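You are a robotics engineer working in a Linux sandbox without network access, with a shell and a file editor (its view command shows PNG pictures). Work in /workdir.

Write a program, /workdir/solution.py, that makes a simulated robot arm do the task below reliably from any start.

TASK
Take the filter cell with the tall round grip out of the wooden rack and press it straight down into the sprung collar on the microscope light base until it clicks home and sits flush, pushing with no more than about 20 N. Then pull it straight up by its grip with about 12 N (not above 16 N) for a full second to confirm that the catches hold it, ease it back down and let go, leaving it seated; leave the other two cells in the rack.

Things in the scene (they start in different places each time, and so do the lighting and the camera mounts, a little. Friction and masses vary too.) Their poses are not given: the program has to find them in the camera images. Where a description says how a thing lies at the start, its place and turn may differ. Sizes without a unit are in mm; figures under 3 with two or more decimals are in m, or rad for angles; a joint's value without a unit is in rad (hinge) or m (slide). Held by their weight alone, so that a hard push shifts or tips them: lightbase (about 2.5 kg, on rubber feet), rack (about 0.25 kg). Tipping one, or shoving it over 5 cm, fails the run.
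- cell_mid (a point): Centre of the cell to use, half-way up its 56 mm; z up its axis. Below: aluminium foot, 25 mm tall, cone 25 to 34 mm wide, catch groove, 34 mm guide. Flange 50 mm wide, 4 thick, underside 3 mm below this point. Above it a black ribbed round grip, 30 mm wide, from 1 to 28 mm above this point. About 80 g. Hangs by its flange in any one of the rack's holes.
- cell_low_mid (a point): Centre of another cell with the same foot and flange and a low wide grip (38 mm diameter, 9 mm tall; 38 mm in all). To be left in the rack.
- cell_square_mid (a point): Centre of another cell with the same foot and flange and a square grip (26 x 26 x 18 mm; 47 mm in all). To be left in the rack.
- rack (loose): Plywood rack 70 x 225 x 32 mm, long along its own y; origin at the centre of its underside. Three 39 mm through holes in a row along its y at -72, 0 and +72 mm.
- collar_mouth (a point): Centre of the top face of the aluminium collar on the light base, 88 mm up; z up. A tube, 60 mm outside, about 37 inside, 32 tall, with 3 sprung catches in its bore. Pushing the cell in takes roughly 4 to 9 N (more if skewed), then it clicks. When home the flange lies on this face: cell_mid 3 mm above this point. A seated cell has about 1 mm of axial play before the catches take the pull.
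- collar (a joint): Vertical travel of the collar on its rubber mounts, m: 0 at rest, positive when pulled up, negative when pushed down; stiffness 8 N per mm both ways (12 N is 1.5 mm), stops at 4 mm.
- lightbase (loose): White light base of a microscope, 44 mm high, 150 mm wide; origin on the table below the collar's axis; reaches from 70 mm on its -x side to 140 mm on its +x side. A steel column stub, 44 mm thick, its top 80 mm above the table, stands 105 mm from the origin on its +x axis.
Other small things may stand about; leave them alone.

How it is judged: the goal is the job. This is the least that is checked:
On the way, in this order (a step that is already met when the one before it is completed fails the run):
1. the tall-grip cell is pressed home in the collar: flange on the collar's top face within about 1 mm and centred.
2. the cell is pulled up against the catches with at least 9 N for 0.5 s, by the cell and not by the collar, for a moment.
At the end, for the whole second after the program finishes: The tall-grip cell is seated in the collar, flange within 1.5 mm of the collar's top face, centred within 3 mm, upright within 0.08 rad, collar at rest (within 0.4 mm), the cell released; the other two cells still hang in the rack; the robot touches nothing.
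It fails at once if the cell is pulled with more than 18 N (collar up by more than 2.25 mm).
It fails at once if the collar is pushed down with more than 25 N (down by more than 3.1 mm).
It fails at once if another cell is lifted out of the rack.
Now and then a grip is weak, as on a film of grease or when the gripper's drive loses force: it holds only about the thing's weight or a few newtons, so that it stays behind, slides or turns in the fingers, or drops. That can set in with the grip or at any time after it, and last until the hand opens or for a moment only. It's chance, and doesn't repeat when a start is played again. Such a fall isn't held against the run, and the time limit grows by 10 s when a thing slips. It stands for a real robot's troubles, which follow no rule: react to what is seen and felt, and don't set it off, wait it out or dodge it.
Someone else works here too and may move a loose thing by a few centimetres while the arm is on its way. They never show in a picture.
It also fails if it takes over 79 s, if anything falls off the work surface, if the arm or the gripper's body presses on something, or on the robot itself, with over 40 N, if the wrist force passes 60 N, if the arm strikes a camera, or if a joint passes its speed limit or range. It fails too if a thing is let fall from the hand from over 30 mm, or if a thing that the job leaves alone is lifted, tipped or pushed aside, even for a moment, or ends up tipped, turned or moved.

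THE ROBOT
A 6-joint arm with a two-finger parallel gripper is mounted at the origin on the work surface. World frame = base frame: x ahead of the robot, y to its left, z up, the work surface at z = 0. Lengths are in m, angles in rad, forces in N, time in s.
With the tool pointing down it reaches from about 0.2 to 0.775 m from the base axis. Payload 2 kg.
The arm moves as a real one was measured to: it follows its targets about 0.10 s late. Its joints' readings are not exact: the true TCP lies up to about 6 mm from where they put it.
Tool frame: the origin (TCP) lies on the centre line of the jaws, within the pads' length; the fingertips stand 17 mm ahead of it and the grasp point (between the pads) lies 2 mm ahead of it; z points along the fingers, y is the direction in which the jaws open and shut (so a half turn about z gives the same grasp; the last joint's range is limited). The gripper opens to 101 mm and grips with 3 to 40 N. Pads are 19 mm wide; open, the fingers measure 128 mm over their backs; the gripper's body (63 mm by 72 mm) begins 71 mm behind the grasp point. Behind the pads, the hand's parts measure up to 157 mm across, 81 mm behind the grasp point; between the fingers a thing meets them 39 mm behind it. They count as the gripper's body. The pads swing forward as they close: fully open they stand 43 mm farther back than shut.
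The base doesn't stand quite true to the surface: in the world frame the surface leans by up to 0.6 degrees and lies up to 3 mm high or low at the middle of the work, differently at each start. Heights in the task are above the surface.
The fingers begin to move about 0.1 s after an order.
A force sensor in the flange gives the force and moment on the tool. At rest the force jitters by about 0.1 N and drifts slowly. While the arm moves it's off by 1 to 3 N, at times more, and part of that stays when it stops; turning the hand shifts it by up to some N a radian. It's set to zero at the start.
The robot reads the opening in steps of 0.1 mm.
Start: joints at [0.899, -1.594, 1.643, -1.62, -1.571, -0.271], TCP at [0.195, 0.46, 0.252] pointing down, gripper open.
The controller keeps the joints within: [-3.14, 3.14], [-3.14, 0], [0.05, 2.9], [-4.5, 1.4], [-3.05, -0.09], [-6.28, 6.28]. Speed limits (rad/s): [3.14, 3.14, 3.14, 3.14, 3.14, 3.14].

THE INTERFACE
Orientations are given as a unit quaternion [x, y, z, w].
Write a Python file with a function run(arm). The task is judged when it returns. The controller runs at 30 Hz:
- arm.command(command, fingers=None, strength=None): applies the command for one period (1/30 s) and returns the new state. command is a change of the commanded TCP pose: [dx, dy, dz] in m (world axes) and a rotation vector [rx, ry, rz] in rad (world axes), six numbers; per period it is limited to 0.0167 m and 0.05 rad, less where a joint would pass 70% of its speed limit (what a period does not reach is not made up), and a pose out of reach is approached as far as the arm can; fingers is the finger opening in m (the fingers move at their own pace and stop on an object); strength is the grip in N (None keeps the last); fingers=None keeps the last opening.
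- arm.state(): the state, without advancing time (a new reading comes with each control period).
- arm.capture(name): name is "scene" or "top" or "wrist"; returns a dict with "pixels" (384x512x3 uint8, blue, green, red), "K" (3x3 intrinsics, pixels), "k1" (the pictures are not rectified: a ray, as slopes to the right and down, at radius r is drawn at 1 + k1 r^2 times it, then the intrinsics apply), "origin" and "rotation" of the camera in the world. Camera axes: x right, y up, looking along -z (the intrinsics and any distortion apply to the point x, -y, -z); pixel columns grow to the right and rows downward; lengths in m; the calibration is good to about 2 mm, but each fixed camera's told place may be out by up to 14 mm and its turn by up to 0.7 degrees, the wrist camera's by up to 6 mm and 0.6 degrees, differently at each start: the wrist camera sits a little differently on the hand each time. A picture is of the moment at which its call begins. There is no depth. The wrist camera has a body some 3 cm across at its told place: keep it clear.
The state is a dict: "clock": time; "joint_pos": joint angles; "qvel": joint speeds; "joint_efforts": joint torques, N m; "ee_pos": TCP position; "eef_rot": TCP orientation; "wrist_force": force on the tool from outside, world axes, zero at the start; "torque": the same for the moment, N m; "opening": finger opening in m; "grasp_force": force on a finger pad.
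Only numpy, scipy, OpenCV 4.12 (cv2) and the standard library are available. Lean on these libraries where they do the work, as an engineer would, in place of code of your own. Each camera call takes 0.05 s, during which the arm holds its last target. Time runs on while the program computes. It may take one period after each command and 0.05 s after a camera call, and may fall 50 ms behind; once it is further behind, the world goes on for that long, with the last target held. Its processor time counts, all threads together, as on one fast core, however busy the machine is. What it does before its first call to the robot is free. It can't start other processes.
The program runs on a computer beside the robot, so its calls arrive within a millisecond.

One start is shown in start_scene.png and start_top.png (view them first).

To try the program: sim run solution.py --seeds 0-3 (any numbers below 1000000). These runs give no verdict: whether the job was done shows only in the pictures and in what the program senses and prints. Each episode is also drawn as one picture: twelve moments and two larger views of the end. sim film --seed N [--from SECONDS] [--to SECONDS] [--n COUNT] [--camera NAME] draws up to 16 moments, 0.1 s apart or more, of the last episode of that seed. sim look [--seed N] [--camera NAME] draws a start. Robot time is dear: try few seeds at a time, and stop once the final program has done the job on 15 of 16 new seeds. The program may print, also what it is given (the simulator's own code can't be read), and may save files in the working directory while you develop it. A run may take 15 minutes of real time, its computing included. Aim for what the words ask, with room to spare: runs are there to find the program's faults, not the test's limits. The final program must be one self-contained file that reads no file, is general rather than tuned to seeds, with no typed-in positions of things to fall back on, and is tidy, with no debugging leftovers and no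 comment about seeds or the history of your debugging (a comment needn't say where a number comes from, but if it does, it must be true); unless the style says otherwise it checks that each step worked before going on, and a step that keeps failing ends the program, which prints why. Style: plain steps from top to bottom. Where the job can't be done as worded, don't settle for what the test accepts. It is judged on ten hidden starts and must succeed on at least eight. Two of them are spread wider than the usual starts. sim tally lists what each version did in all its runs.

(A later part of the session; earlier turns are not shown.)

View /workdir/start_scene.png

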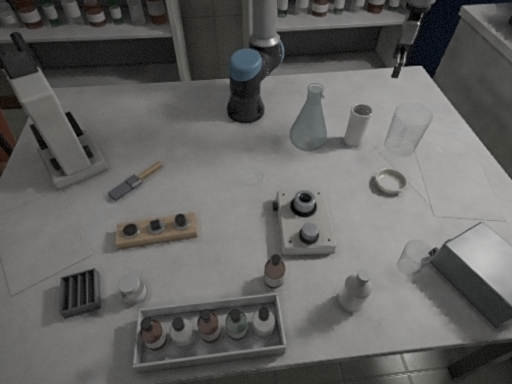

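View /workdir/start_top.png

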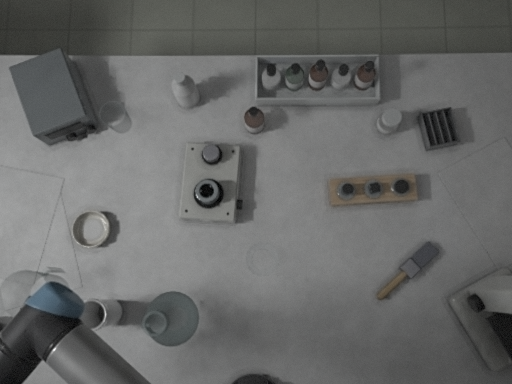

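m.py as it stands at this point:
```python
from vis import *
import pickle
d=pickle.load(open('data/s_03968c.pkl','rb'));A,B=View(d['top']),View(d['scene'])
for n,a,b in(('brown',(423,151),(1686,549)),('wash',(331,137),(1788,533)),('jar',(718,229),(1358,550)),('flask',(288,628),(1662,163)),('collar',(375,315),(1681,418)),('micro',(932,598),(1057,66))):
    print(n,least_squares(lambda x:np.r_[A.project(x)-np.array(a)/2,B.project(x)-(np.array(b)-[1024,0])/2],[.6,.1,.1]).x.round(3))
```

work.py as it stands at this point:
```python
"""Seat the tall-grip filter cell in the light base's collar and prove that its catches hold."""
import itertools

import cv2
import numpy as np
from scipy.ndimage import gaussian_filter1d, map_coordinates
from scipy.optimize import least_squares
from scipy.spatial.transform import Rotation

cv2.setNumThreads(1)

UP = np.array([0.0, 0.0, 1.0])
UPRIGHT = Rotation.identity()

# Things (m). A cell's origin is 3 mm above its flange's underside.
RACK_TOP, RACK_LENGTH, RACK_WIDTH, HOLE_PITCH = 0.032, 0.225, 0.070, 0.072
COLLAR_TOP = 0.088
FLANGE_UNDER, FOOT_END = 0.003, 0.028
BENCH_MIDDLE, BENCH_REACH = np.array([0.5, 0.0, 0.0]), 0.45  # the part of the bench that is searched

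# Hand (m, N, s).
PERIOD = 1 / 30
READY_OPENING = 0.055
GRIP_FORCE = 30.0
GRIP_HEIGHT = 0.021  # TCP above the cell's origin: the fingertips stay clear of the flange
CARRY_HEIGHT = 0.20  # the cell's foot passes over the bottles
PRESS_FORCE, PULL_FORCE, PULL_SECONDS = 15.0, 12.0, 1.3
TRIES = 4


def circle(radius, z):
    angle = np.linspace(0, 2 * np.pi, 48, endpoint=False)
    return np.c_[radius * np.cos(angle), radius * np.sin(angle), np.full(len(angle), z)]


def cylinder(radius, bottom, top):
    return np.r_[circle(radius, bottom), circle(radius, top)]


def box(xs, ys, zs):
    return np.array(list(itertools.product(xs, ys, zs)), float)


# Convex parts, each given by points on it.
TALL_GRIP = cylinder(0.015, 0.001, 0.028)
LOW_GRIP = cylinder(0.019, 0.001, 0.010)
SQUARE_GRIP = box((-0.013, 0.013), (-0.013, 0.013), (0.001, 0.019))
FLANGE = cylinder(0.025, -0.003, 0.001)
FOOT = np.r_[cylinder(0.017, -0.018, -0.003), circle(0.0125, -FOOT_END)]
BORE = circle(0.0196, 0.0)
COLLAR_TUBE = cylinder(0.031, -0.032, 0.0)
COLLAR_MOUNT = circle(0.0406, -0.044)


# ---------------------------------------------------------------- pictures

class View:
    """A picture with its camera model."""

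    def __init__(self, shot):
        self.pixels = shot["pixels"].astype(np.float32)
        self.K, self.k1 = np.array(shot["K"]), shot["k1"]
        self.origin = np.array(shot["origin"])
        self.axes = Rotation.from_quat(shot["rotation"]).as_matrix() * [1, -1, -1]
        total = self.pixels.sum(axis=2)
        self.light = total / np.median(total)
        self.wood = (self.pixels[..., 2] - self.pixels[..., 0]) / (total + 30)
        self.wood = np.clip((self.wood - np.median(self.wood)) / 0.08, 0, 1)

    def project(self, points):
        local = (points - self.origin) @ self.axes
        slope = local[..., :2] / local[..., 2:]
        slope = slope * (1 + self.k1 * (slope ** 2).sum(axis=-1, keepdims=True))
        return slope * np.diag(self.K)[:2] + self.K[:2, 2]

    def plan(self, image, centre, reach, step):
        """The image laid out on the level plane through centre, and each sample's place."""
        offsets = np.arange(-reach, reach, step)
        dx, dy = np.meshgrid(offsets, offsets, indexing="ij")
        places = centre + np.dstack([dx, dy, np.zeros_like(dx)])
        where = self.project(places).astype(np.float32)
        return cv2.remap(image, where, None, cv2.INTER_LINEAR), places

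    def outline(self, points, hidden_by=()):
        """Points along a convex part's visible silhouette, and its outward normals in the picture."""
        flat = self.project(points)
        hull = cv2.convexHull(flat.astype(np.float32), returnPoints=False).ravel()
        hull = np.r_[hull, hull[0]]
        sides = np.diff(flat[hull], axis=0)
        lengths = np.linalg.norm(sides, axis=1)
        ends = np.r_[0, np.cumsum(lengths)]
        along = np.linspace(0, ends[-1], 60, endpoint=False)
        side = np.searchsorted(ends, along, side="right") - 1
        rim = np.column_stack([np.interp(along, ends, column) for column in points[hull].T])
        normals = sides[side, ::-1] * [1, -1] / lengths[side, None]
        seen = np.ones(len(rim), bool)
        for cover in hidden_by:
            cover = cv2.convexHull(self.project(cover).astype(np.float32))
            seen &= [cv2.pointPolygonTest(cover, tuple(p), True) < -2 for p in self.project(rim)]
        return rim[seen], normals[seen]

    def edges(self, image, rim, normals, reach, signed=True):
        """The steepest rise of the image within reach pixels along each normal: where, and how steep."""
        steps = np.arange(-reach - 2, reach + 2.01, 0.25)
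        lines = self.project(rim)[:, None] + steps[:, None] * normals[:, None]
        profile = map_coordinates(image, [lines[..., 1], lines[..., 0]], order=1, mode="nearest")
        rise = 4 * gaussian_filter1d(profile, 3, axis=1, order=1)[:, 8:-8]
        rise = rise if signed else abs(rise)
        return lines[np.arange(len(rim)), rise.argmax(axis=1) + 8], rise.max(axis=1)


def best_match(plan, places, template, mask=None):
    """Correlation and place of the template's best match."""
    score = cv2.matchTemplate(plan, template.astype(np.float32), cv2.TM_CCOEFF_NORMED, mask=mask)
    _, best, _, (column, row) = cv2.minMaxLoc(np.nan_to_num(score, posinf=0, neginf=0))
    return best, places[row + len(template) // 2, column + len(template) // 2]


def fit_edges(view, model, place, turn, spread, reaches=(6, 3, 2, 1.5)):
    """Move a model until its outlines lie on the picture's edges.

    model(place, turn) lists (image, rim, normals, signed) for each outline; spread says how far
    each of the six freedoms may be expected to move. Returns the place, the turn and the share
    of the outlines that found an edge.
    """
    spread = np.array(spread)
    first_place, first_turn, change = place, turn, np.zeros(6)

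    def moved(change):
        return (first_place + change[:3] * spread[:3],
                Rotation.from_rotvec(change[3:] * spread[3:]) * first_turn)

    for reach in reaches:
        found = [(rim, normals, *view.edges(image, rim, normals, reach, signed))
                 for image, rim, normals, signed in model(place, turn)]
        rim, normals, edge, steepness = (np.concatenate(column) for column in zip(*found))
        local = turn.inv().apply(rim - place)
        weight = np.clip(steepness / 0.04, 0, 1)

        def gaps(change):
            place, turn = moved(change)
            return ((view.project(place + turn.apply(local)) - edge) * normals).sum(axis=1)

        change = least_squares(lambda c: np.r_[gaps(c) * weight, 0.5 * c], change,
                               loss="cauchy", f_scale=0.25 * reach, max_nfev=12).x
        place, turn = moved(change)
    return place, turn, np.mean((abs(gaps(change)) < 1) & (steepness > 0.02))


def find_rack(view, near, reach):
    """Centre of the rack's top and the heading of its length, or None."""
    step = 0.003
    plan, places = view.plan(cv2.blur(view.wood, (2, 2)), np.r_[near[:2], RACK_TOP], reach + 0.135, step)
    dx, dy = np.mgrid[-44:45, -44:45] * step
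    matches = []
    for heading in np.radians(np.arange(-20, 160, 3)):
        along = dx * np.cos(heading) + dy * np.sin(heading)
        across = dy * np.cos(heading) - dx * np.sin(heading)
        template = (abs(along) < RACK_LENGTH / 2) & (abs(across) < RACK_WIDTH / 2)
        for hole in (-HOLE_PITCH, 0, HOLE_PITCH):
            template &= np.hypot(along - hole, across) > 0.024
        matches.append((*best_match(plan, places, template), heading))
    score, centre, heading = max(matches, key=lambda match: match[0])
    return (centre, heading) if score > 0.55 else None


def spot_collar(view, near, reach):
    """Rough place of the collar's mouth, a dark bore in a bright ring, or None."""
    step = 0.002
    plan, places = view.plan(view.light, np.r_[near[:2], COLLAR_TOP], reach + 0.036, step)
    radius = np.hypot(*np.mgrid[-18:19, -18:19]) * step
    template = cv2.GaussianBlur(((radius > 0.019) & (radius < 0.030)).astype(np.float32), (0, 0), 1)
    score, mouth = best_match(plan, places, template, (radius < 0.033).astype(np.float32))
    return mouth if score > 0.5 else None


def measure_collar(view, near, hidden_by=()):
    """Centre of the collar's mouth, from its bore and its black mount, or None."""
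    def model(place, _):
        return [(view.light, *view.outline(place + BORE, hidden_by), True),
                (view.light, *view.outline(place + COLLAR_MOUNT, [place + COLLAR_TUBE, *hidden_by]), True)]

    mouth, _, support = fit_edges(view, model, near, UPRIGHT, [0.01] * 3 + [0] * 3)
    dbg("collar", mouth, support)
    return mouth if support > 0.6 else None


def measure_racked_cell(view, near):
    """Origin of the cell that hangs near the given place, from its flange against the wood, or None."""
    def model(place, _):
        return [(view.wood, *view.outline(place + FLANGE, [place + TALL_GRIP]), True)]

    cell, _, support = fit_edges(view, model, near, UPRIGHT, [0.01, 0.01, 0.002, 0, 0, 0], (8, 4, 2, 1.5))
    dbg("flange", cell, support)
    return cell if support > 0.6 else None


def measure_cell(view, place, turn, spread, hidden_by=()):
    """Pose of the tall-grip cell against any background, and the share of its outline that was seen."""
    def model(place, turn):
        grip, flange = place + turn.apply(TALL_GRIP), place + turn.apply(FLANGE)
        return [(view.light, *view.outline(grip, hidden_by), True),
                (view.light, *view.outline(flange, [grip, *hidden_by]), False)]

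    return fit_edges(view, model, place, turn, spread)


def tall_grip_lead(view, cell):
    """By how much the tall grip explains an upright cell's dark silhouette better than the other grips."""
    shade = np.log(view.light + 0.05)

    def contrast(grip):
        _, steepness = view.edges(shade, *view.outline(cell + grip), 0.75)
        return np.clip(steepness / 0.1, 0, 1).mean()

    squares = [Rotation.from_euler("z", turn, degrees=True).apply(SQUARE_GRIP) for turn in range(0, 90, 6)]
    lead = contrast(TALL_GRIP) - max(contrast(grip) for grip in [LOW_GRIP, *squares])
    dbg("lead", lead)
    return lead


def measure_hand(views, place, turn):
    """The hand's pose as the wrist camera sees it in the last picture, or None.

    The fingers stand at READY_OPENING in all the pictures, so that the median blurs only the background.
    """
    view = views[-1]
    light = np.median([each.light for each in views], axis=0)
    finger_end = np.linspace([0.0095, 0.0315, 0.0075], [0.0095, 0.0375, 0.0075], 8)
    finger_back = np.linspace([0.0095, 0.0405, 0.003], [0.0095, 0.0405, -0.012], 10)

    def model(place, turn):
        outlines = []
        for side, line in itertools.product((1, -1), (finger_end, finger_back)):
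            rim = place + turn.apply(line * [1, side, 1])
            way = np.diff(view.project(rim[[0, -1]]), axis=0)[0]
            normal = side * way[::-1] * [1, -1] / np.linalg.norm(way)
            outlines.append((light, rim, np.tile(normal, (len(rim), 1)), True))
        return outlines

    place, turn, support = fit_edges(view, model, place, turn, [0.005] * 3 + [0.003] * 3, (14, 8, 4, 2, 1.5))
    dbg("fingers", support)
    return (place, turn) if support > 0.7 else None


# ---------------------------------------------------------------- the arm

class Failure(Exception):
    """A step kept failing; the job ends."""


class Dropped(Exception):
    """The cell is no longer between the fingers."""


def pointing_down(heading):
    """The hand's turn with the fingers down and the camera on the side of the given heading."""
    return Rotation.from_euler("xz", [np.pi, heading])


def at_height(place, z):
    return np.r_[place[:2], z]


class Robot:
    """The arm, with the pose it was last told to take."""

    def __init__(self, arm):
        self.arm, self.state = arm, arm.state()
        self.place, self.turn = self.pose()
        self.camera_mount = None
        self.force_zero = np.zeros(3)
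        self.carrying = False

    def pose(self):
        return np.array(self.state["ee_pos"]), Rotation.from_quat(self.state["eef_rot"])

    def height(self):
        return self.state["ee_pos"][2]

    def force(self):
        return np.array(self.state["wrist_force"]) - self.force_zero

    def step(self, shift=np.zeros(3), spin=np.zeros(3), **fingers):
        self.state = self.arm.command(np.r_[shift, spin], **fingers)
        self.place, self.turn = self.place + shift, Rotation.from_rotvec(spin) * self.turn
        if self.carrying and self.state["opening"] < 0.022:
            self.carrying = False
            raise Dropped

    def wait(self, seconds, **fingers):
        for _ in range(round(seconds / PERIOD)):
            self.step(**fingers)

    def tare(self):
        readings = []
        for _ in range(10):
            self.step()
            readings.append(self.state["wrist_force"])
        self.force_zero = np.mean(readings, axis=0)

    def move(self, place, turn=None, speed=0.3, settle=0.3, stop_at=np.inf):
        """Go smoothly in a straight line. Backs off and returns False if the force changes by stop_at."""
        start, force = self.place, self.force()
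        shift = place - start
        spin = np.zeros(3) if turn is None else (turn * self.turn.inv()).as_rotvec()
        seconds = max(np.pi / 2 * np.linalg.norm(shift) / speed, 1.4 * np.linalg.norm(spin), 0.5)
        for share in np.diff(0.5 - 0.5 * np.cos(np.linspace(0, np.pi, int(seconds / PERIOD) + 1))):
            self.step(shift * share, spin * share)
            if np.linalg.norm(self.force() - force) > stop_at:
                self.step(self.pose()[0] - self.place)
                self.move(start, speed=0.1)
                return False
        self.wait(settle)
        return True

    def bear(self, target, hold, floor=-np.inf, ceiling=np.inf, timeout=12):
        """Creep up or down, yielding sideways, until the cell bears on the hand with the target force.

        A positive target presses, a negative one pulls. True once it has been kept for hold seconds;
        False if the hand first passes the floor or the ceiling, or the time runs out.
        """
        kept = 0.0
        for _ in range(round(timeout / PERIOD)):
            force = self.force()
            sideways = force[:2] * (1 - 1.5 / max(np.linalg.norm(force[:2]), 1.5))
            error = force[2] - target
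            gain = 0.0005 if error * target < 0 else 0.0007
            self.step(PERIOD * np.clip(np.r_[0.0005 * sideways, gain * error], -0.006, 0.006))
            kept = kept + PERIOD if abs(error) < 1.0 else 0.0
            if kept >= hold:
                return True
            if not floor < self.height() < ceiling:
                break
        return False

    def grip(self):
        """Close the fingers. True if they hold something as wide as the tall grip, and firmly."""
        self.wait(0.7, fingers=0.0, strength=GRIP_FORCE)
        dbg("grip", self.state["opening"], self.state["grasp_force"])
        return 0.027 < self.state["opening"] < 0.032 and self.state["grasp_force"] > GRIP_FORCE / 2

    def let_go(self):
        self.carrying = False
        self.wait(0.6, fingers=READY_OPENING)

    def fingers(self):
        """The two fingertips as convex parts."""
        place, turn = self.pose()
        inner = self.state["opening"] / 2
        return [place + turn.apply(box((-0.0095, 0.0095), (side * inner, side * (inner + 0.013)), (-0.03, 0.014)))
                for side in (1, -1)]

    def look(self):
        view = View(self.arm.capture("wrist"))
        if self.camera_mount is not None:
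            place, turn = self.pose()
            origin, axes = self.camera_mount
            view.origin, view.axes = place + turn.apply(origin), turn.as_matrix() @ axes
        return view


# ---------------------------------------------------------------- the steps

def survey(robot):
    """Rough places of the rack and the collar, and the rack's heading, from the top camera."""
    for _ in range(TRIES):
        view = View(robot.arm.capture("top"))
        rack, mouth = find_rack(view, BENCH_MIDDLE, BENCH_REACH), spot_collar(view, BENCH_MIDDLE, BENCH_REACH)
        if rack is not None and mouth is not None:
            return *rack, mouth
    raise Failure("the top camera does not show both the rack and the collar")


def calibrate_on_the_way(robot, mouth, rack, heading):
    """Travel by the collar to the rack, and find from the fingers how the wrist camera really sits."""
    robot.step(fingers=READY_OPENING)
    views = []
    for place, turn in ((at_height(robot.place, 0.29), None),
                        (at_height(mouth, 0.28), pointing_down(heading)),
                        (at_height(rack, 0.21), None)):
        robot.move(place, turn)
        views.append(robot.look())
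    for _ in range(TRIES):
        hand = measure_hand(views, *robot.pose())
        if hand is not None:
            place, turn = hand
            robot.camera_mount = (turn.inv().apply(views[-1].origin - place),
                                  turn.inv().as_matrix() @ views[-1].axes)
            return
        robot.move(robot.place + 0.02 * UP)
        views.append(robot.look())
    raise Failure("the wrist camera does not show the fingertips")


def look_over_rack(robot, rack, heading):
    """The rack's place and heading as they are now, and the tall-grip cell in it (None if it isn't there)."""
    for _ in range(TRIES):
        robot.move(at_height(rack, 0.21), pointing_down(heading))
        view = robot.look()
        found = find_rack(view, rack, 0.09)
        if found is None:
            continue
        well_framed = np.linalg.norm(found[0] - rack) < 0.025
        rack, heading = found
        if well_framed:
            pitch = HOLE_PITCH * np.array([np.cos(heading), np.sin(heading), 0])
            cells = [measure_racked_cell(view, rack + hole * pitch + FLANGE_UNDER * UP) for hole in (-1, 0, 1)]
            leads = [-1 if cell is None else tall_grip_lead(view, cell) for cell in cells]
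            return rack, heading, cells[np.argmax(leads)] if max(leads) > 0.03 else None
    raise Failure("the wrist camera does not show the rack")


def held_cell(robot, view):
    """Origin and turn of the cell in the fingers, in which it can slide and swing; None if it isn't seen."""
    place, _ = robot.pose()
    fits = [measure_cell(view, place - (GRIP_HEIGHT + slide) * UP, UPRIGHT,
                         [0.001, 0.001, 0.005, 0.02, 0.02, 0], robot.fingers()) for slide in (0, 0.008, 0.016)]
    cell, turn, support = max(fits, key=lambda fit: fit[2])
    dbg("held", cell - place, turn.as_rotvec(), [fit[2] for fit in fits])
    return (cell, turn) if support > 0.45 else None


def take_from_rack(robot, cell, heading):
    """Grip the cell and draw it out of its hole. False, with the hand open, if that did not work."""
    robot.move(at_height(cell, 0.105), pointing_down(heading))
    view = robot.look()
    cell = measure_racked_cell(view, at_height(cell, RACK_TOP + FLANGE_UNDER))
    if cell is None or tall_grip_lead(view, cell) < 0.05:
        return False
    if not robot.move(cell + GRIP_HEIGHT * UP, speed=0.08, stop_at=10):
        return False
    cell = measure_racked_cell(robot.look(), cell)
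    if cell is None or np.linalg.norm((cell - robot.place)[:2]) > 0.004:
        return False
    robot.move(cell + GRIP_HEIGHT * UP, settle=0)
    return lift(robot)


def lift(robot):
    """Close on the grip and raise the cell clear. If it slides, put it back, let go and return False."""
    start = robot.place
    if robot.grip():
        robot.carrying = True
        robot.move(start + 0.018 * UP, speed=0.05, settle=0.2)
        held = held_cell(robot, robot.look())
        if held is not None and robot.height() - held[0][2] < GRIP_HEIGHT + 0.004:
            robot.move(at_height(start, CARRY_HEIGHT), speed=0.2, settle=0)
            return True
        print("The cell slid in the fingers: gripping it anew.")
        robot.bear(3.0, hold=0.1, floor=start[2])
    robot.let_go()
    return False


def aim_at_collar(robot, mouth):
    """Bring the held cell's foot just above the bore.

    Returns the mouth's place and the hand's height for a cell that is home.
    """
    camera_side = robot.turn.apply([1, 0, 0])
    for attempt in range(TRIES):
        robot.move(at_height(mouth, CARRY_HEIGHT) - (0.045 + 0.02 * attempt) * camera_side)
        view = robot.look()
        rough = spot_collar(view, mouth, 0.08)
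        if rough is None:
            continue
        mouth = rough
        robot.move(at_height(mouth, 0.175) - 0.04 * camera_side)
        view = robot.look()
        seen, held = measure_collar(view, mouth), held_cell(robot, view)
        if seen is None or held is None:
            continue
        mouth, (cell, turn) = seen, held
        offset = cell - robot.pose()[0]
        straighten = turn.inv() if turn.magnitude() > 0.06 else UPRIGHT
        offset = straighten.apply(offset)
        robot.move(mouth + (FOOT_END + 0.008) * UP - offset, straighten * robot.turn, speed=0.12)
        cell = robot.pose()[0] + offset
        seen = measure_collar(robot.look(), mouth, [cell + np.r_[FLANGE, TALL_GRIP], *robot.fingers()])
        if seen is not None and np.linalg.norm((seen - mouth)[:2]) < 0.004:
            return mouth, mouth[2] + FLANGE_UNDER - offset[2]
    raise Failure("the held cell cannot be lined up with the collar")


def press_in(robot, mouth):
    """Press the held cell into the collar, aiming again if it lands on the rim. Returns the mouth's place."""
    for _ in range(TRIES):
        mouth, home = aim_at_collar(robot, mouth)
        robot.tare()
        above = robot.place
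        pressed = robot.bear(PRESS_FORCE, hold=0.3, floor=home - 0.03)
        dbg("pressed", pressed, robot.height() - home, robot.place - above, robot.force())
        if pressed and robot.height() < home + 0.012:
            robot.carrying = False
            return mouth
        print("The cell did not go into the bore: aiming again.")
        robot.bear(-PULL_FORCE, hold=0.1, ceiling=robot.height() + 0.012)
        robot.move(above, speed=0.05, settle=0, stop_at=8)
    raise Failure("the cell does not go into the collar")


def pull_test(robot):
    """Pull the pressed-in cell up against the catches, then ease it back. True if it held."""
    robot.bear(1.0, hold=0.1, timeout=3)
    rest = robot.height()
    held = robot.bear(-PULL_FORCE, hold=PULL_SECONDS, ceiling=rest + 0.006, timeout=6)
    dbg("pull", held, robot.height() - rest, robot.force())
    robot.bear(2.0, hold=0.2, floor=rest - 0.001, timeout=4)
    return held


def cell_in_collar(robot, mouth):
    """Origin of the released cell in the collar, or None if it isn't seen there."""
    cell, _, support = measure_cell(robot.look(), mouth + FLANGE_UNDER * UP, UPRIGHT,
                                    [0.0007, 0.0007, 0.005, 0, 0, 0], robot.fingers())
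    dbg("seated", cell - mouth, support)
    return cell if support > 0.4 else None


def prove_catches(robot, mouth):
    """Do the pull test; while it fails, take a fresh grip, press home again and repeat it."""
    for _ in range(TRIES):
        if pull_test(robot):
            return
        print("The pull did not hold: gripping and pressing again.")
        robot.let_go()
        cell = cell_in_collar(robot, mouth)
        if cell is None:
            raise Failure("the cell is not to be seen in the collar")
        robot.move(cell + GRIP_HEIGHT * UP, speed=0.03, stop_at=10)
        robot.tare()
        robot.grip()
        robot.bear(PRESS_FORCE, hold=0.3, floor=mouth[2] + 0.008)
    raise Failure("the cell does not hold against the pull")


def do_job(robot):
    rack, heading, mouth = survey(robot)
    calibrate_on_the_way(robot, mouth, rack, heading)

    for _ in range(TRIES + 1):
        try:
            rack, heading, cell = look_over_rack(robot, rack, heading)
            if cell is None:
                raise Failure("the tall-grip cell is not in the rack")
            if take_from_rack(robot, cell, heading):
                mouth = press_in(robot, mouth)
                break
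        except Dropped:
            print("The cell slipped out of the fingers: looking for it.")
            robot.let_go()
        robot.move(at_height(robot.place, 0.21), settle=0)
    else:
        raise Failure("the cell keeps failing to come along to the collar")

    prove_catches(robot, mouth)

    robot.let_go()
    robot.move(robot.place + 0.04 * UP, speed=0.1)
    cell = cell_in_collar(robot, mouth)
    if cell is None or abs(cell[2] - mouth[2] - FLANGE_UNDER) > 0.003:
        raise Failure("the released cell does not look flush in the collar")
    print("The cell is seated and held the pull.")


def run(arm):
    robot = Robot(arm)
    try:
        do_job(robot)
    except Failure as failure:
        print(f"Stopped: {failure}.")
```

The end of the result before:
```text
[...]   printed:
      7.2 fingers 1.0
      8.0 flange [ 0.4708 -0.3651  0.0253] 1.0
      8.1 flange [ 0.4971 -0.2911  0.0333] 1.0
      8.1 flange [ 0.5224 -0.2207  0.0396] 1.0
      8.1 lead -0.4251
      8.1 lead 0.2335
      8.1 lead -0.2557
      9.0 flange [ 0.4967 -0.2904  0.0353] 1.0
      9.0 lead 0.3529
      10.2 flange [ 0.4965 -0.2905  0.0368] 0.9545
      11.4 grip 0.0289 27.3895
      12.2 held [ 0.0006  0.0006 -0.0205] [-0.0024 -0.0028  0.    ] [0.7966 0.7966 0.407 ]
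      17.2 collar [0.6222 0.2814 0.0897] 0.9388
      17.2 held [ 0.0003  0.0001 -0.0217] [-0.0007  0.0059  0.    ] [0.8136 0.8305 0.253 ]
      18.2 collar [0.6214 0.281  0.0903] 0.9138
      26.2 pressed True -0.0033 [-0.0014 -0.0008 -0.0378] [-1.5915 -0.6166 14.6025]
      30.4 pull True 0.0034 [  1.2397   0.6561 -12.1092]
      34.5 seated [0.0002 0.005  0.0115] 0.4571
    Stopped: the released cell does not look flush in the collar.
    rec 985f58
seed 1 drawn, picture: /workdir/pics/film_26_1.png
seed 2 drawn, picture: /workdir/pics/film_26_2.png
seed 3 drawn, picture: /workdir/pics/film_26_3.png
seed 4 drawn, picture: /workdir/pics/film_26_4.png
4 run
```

```bash
cd /workdir; cat > off.py <<'E'
import pickle,numpy as np,cv2,work
from work import *
np.set_printoptions(precision=4,suppress=True,linewidth=200)
work.dbg=lambda *a:None
class Rec:
    def __init__(s,h):
        s.S,s.L=pickle.load(open(f'data/r_{h}.pkl','rb'))
        vs=[View(s.S[k][1]) for k in(1,2,3)];p,t=measure_hand(vs,*s.pose(3));s.m=t.inv().apply(vs[2].origin-p),t.inv().as_matrix()@vs[2].axes
    def pose(s,k):return s.S[k][2]['ee_pos'],Rotation.from_quat(s.S[k][2]['eef_rot'])
    def view(s,k):
        v=View(s.S[k][1]);p,t=s.pose(k);v.origin=p+t.apply(s.m[0]);v.axes=t.as_matrix()@s.m[1];return v
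    def at(s,t):return int(np.argmin([abs(x[2]['clock']-t) for x in s.S]))
    def robot(s,k):
        class A:
            def state(_):return s.S[k][2]
            def capture(_,n):return s.S[k][1]
        r=Robot(A());r.camera_mount=s.m;return r
def crop(v,c,im=None,pts=(),h=64,f=4):
    m=v.project(c).round().astype(int);im=v.pixels if im is None else cv2.cvtColor(np.float32(im)*255,cv2.COLOR_GRAY2BGR)
    im=cv2.resize(cv2.getRectSubPix(im,(2*h+1,2*h+1),tuple(map(float,m))),None,fx=f,fy=f,interpolation=cv2.INTER_CUBIC).clip(0,255).astype(np.uint8)
    for P in pts:
        for q in v.project(P):cv2.circle(im,tuple(((q-m+h+.5)*f-.5).round().astype(int)),1,(0,0,255),-1)
    return im
E
cat > m.py <<'E'
from off import *
r=Rec('1d9ef7');L=r.L;print(L[(L[:,0]>10.3)&(L[:,0]<11.3)][:,[0,10,11]].T);print(L[(L[:,0]>16.2)&(L[:,0]<17.3)][:,[0,10,11]].T)
I=[];J=[]
for t,c in((7.3,[.5119,-.1947,.0225]),(8.4,[.5136,-.1894,.0294]),(9.8,[.5139,-.188,.0354])):
    v=r.view(r.at(t));c=np.array(c);P=[v.outline(c+FLANGE,[c+TALL_GRIP])[0]];I.append(crop(v,c,pts=P));J.append(crop(v,c,v.wood,P))
r=Rec('985f58');v=r.view(len(r.S)-3);c=np.array([.6222,.2814,.0927]);I.append(crop(v,c));J.append(crop(v,c,pts=[v.outline(c+FLANGE)[0],v.outline(c+TALL_GRIP)[0]]))
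cv2.imwrite('pics/w.png',np.vstack([np.hstack(I),np.hstack(J)]))
E
python3 m.py
```

View /workdir/pics/w.png

```text
[[10.3083 10.3417 10.375  10.4083 10.4417 10.475  10.5083 10.5417 10.575  10.6083 10.6417 10.675  10.7083 10.7417 10.775  10.8083 10.8417 10.875  10.9083 10.9417 10.975  11.0083 11.0417 11.075
  11.1083 11.1417 11.175  11.2083 11.2417 11.275 ]
 [ 0.055   0.055   0.055   0.055   0.055   0.055   0.055   0.052   0.0478  0.0437  0.0394  0.0351  0.031   0.0288  0.0288  0.0288  0.0288  0.0288  0.0288  0.0293  0.0298  0.0298  0.0299  0.0299
   0.0299  0.0299  0.0299  0.0299  0.0328  0.037 ]
 [ 0.      0.      0.      0.      0.      0.      0.      0.      0.      0.      0.      0.      0.     26.8006 27.0169 27.0186 27.0182 27.0185 26.992  13.8417  5.0061  2.9548  2.6585  2.5224
   2.4979  2.4861  2.4828  2.4815  0.      0.    ]]
[[16.2167 16.25   16.2833 16.3167 16.35   16.3833 16.4167 16.45   16.4833 16.5167 16.55   16.5833 16.6167 16.65   16.6833 16.7167 16.75   16.7833 16.8167 16.85   16.8833 16.9167 16.95   16.9833
  17.0167 17.05   17.0833 17.1167 17.15   17.1833 17.2167 17.25   17.2833]
 [ 0.055   0.055   0.055   0.055   0.055   0.055   0.055   0.052   0.0478  0.0437  0.0394  0.0351  0.031   0.0288  0.0288  0.0288  0.0288  0.0288  0.0288  0.0288  0.0288  0.0288  0.0288  0.0288
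   0.0288  0.0288  0.0288  0.0288  0.0288  0.0288  0.0288  0.0288  0.0288]
 [ 0.      0.      0.      0.      0.      0.      0.      0.      0.      0.      0.      0.      0.     26.829  27.0448 27.0468 27.0464 27.0464 27.0462 27.0459 27.046  27.0459 27.046  27.0462
  27.046  27.047  26.9376 26.9879 26.9838 26.9837 26.9834 26.9835 26.9832]]
```

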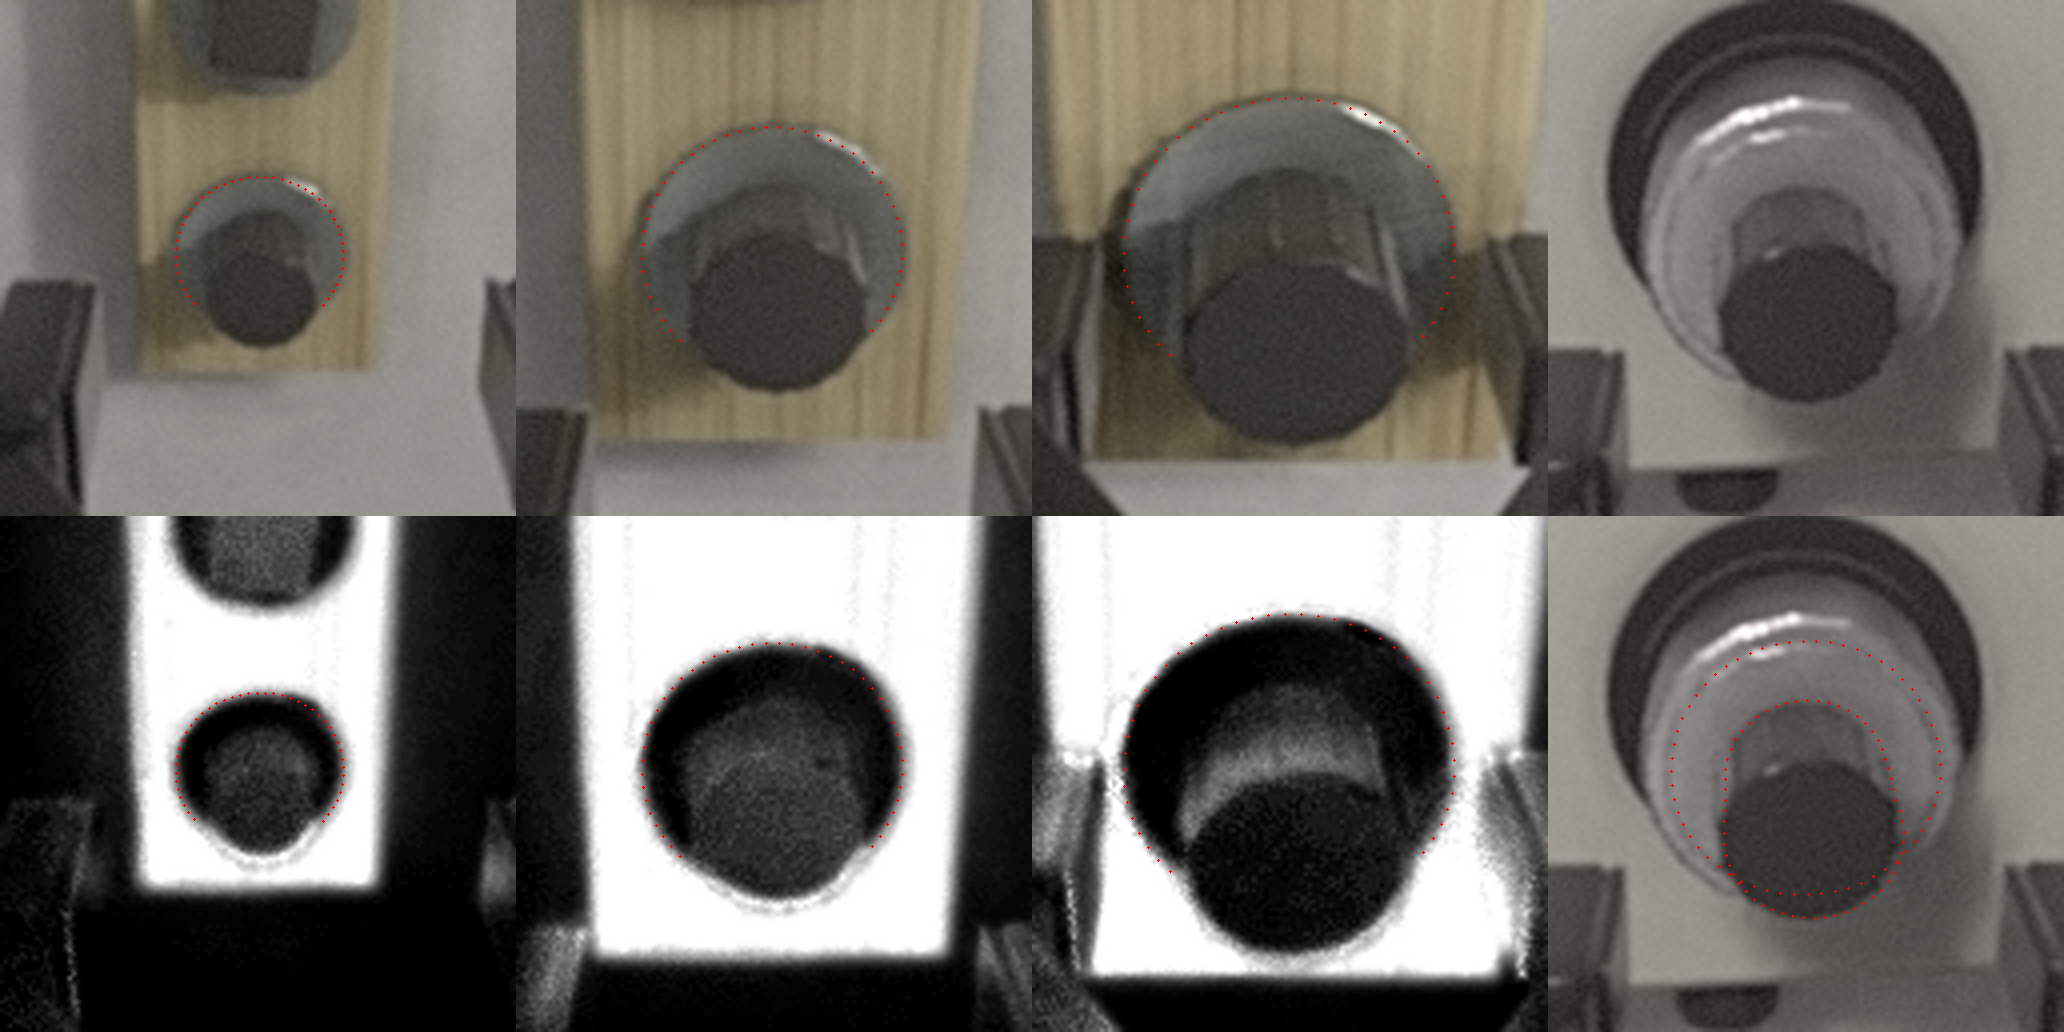

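```bash
cd /workdir; python3 - <<'E'
s=open('work.py').read()
s=s.replace('''        change = least_squares(lambda c: np.r_[gaps(c) * weight, 0.5 * c], change,
                               loss="cauchy", f_scale=0.25 * reach, max_nfev=12).x
''','''        def misfit(change):
            tolerance = 0.25 * reach  # gaps beyond it count for little: they belong to other edges
            return np.r_[weight * tolerance * np.arctan(gaps(change) / tolerance), change]

        change = least_squares(misfit, change, max_nfev=12).x
''').replace("np.arctan(gaps","np.arcsinh(gaps").replace('''        self.wood = np.clip((self.wood - np.median(self.wood)) / 0.08, 0, 1)
''','''        self.wood = (self.wood - np.median(self.wood)) / 0.08
''').replace("cv2.blur(view.wood, (2, 2))","cv2.blur(view.wood, (2, 2)).clip(0, 1)")
s=s.replace('''FLANGE = cylinder''','''GRIP_TOP = circle(0.015, 0.028)
FLANGE_TOP = circle(0.025, 0.001)
FLANGE = cylinder''')
open('work.py','w').write(s)
E
cat > m.py <<'E'
from off import *
np.set_printoptions(precision=1)
C={'03968c':((6.8,8,9),[.6439,-.0525,.036]),'1d9ef7':((7.3,8.4,9.8),[.5139,-.188,.035]),'f3fc1f':((7.2,8.1,9.5),[.5775,-.2794,.032]),'c7a94c':((7.1,8.1,9.5),[.3825,-.2522,.031]),'985f58':((8,9,10.2),[.4965,-.2905,.036])}
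M={'wood hull':lambda v,p:[(v.wood,*v.outline(p+FLANGE,[p+TALL_GRIP]),True)],
'wood top':lambda v,p:[(v.wood,*v.outline(p+FLANGE_TOP,[p+TALL_GRIP]),True)],
'light hull':lambda v,p:[(v.light,*v.outline(p+FLANGE,[p+TALL_GRIP]),False)],
'disc':lambda v,p:[(v.light,*v.outline(p+GRIP_TOP),True)],
'woodtop+disc':lambda v,p:M['wood top'](v,p)+M['disc'](v,p),
'woodhull+disc':lambda v,p:M['wood hull'](v,p)+M['disc'](v,p)}
Rs={h:Rec(h) for h in C}
for n,m in M.items():
  print(n)
  for h,(ts,c) in C.items():
    r=Rs[h];c=np.array(c);o=[]
    for t in ts:
        v=r.view(r.at(t));p,_,s=fit_edges(v,lambda p,_:m(v,p),c,UPRIGHT,[.01,.01,.01,0,0,0],(4,2,1.5));o+=[(p-c)*1e3,round(s,2)]
    print('  ',*o)
E
python3 m.py
```

```text
wood hull
   [-1.7  1.9  2.4] 1.0 [-0.4 -0.1  0.2] 1.0 [-0.3  0.1  1.6] 1.0
   [ -1.6  -5.6 -10.7] 0.87 [-0.4 -1.3 -5.2] 0.82 [0.1 0.4 1.2] 0.75
   [ 1.2 -0.7 -3.5] 1.0 [ 0.6  0.  -0.9] 0.95 [0.1 0.1 0.3] 0.98
   [-1.3 -1.5 -3.1] 1.0 [0.1 0.5 0.6] 1.0 [-0.   0.1  0.5] 1.0
   [ 0.7 -0.7 -3.2] 1.0 [ 0.1  0.  -0.8] 1.0 [-0.  -0.   0.7] 0.98
wood top
   [-1.7  1.9  2.2] 1.0 [-1.2  1.4  1.9] 0.98 [-1.2  1.6  2.5] 0.95
   [-1.2 -3.3 -8.5] 0.84 [ 0.   0.2 -3.5] 0.78 [0.3 2.2 2.1] 0.74
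   [ 1.8  0.1 -1.9] 0.89 [1.5 1.1 0.5] 0.95 [1.2 1.6 1.7] 0.91
   [-0.4  1.1  0.1] 0.98 [0.4 1.6 1.5] 1.0 [0.4 1.7 1.3] 0.98
   [ 0.6  0.6 -1.3] 0.98 [0.4 1.2 0. ] 0.98 [0.3 1.6 1.6] 0.91
light hull
   [-0.7  2.4  8.2] 0.65 [ 0.3 -1.4 -3.9] 0.86 [ 0.5 -1.  -1.3] 0.91
   [-0.2  3.7  7. ] 0.71 [-0.4  3.8  9.4] 0.62 [0.1 1.4 1. ] 0.8
   [  1.2  -1.4 -10.2] 0.74 [-0.3 -1.3 -5.1] 0.84 [-0.7 -0.9 -1.6] 0.89
   [ -2.6  -5.3 -11.9] 0.93 [-0.4 -1.1 -3.7] 0.93 [-0.4 -1.6 -3.2] 0.91
   [  0.5  -3.2 -13.5] 0.75 [1.1 1.5 6.9] 0.64 [1.  1.4 4.6] 0.66
disc
   [-1.3  1.3 -1.6] 0.98 [-1.1  0.9  1.4] 0.8 [-2.6  3.6  5.9] 0.77
   [-0.7 -1.2 -4.3] 0.82 [ 0.2  1.1 -1. ] 0.83 [-0.2  0.7 -0.4] 0.73
   [ 2.   0.5 -0.7] 0.93 [1.1 0.8 0.1] 0.8 [1.3 2.3 3. ] 0.82
   [-0.9  0.3 -1.1] 0.82 [-0.4 -0.2 -2.2] 0.83 [0.2 2.1 1.4] 0.68
   [0.9 0.6 0.8] 0.93 [0.4 0.7 0.2] 0.8 [0.2 0.2 0.5] 0.8
woodtop+disc
   [-1.5  1.6  0.5] 0.94 [-1.3  1.4  2.2] 0.88 [-1.5  2.   3.5] 0.82
   [-1.  -2.7 -6.8] 0.81 [ 0.1  0.7 -1.8] 0.79 [0.1 1.8 1.1] 0.73
   [ 1.9  0.3 -1.3] 0.91 [1.4 1.2 1.1] 0.88 [1.3 2.  2.6] 0.85
   [-0.6  0.9 -0. ] 0.88 [0.2 1.4 0.7] 0.84 [0.3 1.6 0.8] 0.77
   [0.7 0.6 0.3] 0.92 [0.5 1.2 1. ] 0.85 [0.5 1.5 2.2] 0.79
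woodhull+disc
   [-1.5  1.6  0.4] 0.94 [-0.4 -0.1 -0.2] 0.86 [-0.2 -0.2  0.5] 0.71
   [ -1.6  -5.6 -11.4] 0.84 [-0.1 -0.4 -3.8] 0.77 [-0.3 -0.1 -1.2] 0.69
   [ 1.4 -0.5 -3.5] 0.91 [ 0.6  0.1 -1.3] 0.86 [0.1 0.2 0.2] 0.74
   [-1.5 -1.8 -4.4] 0.88 [-0.3 -0.  -1.9] 0.85 [-0.4 -0.6 -1.7] 0.71
   [ 0.7 -0.3 -1.9] 0.94 [ 0.2 -0.  -1.1] 0.9 [-0.  -0.3 -0.2] 0.85
```

```bash
cd /workdir; python3 - <<'E'
s=open('work.py').read()
s=s.replace('''        return [(view.wood, *view.outline(place + FLANGE, [place + TALL_GRIP]), True)]
''','''        return [(view.wood, *view.outline(place + FLANGE_TOP, [place + TALL_GRIP]), True)]
''')
s=s.replace('''        return [(view.light, *view.outline(grip, hidden_by), True),
''','''        return [(view.light, *view.outline(grip, hidden_by), True),
                (view.light, *view.outline(place + turn.apply(GRIP_TOP), hidden_by), True),
''')
s=s.replace('''[0.01, 0.01, 0.002, 0, 0, 0]''','''[0.01, 0.01, 0.0015, 0, 0, 0]''')
a=s.index('    cell, _, support = measure_cell(robot.look(), mouth');b=s.index('    dbg("seated"')
s=s[:a]+'''    view = robot.look()
    fits = [measure_cell(view, mouth + (FLANGE_UNDER + proud) * UP, UPRIGHT,
                         [0.0005, 0.0005, 0.002, 0, 0, 0], robot.fingers()) for proud in (0, 0.010)]
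    cell, _, support = max(fits, key=lambda fit: fit[2])
'''+s[b:]
open('work.py','w').write(s)
E
cat > m.py <<'E'
from off import *
work.dbg=lambda *a:print('  ',*[np.round(x,4) if not isinstance(x,str) else x for x in a])
C={'1d9ef7':(17.7,22,[.5484,.2233,.0878]),'f3fc1f':(17.2,22.1,[.4585,.2307,.0893]),'c7a94c':(11.5,15.9,[.538,.2143,.0848]),'985f58':(12.2,17.2,[.6222,.2814,.0897])}
for h,(a,b,m) in C.items():
    r=Rec(h);print(h);m=np.array(m)
    for t in(a,b):k=r.at(t);held_cell(r.robot(k),r.view(k))
    k=len(r.S)-3;cell_in_collar(r.robot(k),m)
E
python3 m.py
```

```text
   fingers 1.0
1d9ef7
   held [-0.      0.0001 -0.0235] [-0.0013 -0.0031  0.    ] [0.7071 0.7071 0.81  ]
   held [-0.0002 -0.0004 -0.0238] [-0.0063  0.0145  0.    ] [0.69   0.68   0.7327]
   seated [-0.0012  0.0009  0.0039] 0.6182
   fingers 1.0
f3fc1f
   held [ 0.     -0.0008 -0.0235] [-0.0099 -0.0025  0.    ] [0.67   0.6961 0.7476]
   held [ 0.0002 -0.0004 -0.0222] [0.0129 0.0026 0.    ] [0.7353 0.7282 0.304 ]
   seated [-0.0008 -0.0004  0.0026] 0.7256
   fingers 1.0
c7a94c
   held [ 0.0001 -0.0005 -0.0233] [ 0.0051 -0.0019  0.    ] [0.7551 0.7347 0.6923]
   held [ 0.0001 -0.0009 -0.0239] [0.0069 0.0031 0.    ] [0.7576 0.7778 0.3279]
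   seated [-0.0006 -0.0001  0.0034] 0.8232
   fingers 1.0
985f58
   held [ 0.0003  0.0003 -0.0215] [0.0102 0.0019 0.    ] [0.7959 0.7959 0.177 ]
   held [ 0.0003 -0.0001 -0.0224] [0.0125 0.0036 0.    ] [0.7778 0.798  0.2803]
   seated [-0.0011  0.      0.0026] 0.7273
```

```bash
cd /workdir; sed -i 's/< GRIP_HEIGHT + 0.004/< GRIP_HEIGHT + 0.006/' work.py; cat work.py tail.py > dev.py; sim run dev.py --seeds 5-12 | grep -v -E "flange|lead|drawn"
```

```text
seed 5: ran (32.89 s, 0.33 s of it while the program computed)
  peaks (forces smoothed over 0.04 s; joint_speed as a share of its limit): {'wrist_N': 13.46, 'joint_speed': 0.2}
  printed:
      6.0 fingers 0.9722
      10.4 grip 0.0288 27.2885
      11.2 held [ 0.0002 -0.0013 -0.0221] [ 0.0103 -0.0189  0.    ] [0.8182 0.7879 0.2459]
      14.6 collar [0.6234 0.0933 0.0884] 0.9072
      14.7 held [-0.0003 -0.0014 -0.0226] [ 0.0133 -0.0018  0.    ] [0.7475 0.7475 0.2941]
      15.7 collar [0.6226 0.0936 0.0918] 0.9825
      23.6 pressed True -0.002 [-0.0016 -0.0004 -0.0364] [-1.5354 -0.2245 14.5366]
      27.5 pull True 0.0036 [  1.5243   0.261  -11.9257]
      31.5 seated [-0.0007  0.      0.0036] 0.7273
    The cell is seated and held the pull.
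    rec 9967d6
seed 6: ran (32.96 s, 0.29 s of it while the program computed)
  peaks (forces smoothed over 0.04 s; joint_speed as a share of its limit): {'wrist_N': 13.59, 'joint_speed': 0.23}
  printed:
      6.0 fingers 1.0
      10.3 grip 0.0288 27.38
      11.0 held [ 0.     -0.0011 -0.022 ] [-0.0006  0.0053  0.    ] [0.7374 0.7347 0.314 ]
      15.1 collar [0.5242 0.247  0.0906] 0.8969
      15.2 held [ 0.0001 -0.0018 -0.0233] [0.0022 0.0012 0.    ] [0.7475 0.7426 0.3058]
      16.2 collar [0.5238 0.2469 0.0928] 0.95
      23.8 pressed True -0.0024 [-0.0007 -0.0002 -0.0366] [-1.5706 -0.9263 14.4182]
      27.5 pull True 0.0036 [  1.363    0.714  -11.7048]
      31.6 seated [-0.0005  0.0003  0.0032] 0.7576
    The cell is seated and held the pull.
    rec 575225
seed 7: ran (31.67 s, 0.31 s of it while the program computed)
  peaks (forces smoothed over 0.04 s; joint_speed as a share of its limit): {'wrist_N': 14.23, 'joint_speed': 0.35}
  printed:
      5.6 fingers 1.0
      10.1 grip 0.0289 27.231
      10.9 held [ 0.0006 -0.0014 -0.0228] [0.0154 0.0045 0.    ] [0.81   0.81   0.3193]
      14.6 collar [0.4924 0.1069 0.0872] 0.9082
      14.7 held [ 0.0007 -0.0014 -0.0231] [ 0.0272 -0.0013  0.    ] [0.78   0.81   0.2893]
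      15.7 collar [0.4924 0.1067 0.0898] 0.8983
      22.8 pressed True -0.0008 [-0.0004 -0.     -0.0348] [-1.8902  0.1421 14.731 ]
      26.6 pull True 0.0035 [  1.4775   0.2647 -11.9298]
      30.3 seated [-0.0005  0.0004  0.0057] 0.7152
    The cell is seated and held the pull.
    rec efba54
seed 8: ran (33.17 s, 0.31 s of it while the program computed)
  peaks (forces smoothed over 0.04 s; joint_speed as a share of its limit): {'wrist_N': 13.66, 'joint_speed': 0.25}; upsets: ['lightbase was moved 16 mm at 14.1 s']
  printed:
      6.1 fingers 0.9722
      10.5 grip 0.0288 27.3538
      11.3 held [ 0.0001 -0.0016 -0.0233] [0.0155 0.0071 0.    ] [0.8061 0.7959 0.3193]
      15.4 collar [0.5561 0.1837 0.0855] 0.9184
      15.5 held [ 0.0003 -0.0017 -0.0235] [ 0.0052 -0.0014  0.    ] [0.8182 0.8283 0.3167]
      16.5 collar [0.5554 0.1835 0.088 ] 0.9333
      24.0 pressed True -0.0011 [-0.001  -0.0003 -0.0353] [-1.7445 -0.6101 14.5014]
      27.9 pull True 0.0034 [  1.1959   0.6934 -11.8927]
      31.8 seated [-0.0006 -0.0002  0.0035] 0.8
    The cell is seated and held the pull.
    rec 4e34fd
seed 9: ran (7.78 s, 0.23 s of it while the program computed)
  peaks (forces smoothed over 0.04 s; joint_speed as a share of its limit): {'wrist_N': 0.83, 'joint_speed': 0.29}
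  printed:
      5.4 fingers 1.0
    Stopped: the tall-grip cell is not in the rack.
    rec 9f7c62
seed 10: ran (32.47 s, 0.3 s of it while the program computed)
  peaks (forces smoothed over 0.04 s; joint_speed as a share of its limit): {'wrist_N': 12.99, 'joint_speed': 0.32}
  printed:
      5.9 fingers 1.0
      10.4 grip 0.0289 27.3169
      11.2 held [ 0.0002 -0.0009 -0.0219] [0.0186 0.0075 0.    ] [0.71   0.7    0.2286]
      14.9 collar [0.5054 0.0475 0.0876] 0.9588
      15.0 held [ 0.0003 -0.0009 -0.0218] [0.0115 0.0016 0.    ] [0.7172 0.7172 0.2562]
      16.0 collar [0.5051 0.0475 0.0905] 0.9333
      23.4 pressed True -0.0013 [-0.0004  0.     -0.0354] [-1.8828  0.1312 14.6012]
      27.0 pull True 0.0034 [  1.3304  -0.1798 -11.9306]
      31.1 seated [-0.0002 -0.0002  0.0029] 0.7152
    The cell is seated and held the pull.
    rec 4d3629
seed 11: ran (31.22 s, 0.38 s of it while the program computed)
  peaks (forces smoothed over 0.04 s; joint_speed as a share of its limit): {'wrist_N': 14.27, 'joint_speed': 0.19}
  printed:
      5.6 fingers 1.0
      10.1 grip 0.0289 27.0524
      10.9 held [ 0.0002 -0.0008 -0.022 ] [ 0.0106 -0.0065  0.    ] [0.7347 0.7755 0.281 ]
      13.7 collar [0.5938 0.1562 0.082 ] 0.9082
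      13.8 held [ 0.0002 -0.0012 -0.0226] [ 0.0118 -0.0111  0.    ] [0.8283 0.83   0.2975]
      14.8 collar [0.5933 0.1564 0.0858] 0.8333
      22.4 pressed True -0.0007 [-0.0019 -0.0001 -0.0352] [-1.723   0.1232 14.4939]
      26.1 pull True 0.0034 [  1.1516   0.1114 -11.7225]
      29.8 seated [-0.0014  0.0007  0.0055] 0.7394
    The cell is seated and held the pull.
    rec 595241
seed 12: ran (35.38 s, 0.34 s of it while the program computed)
  peaks (forces smoothed over 0.04 s; joint_speed as a share of its limit): {'wrist_N': 13.9, 'joint_speed': 0.17}
  printed:
      6.8 fingers 1.0
      11.2 grip 0.0289 27.4982
      12.0 held [-0.     -0.0011 -0.0217] [ 0.0046 -0.0075  0.    ] [0.7959 0.798  0.3083]
      17.1 collar [0.5817 0.2716 0.0871] 0.9072
      17.2 held [-0.0002 -0.0011 -0.0222] [ 0.0131 -0.0059  0.    ] [0.8041 0.7755 0.2623]
      18.2 collar [0.5811 0.2719 0.0909] 0.9483
      26.0 pressed True -0.0016 [-0.0012 -0.0005 -0.036 ] [-1.9308 -0.0644 14.2659]
      30.2 pull True 0.0034 [  1.281    0.761  -11.9462]
      34.0 seated [-0.0007 -0.0002  0.0031] 0.6524
    The cell is seated and held the pull.
    rec a54867
8 run
```

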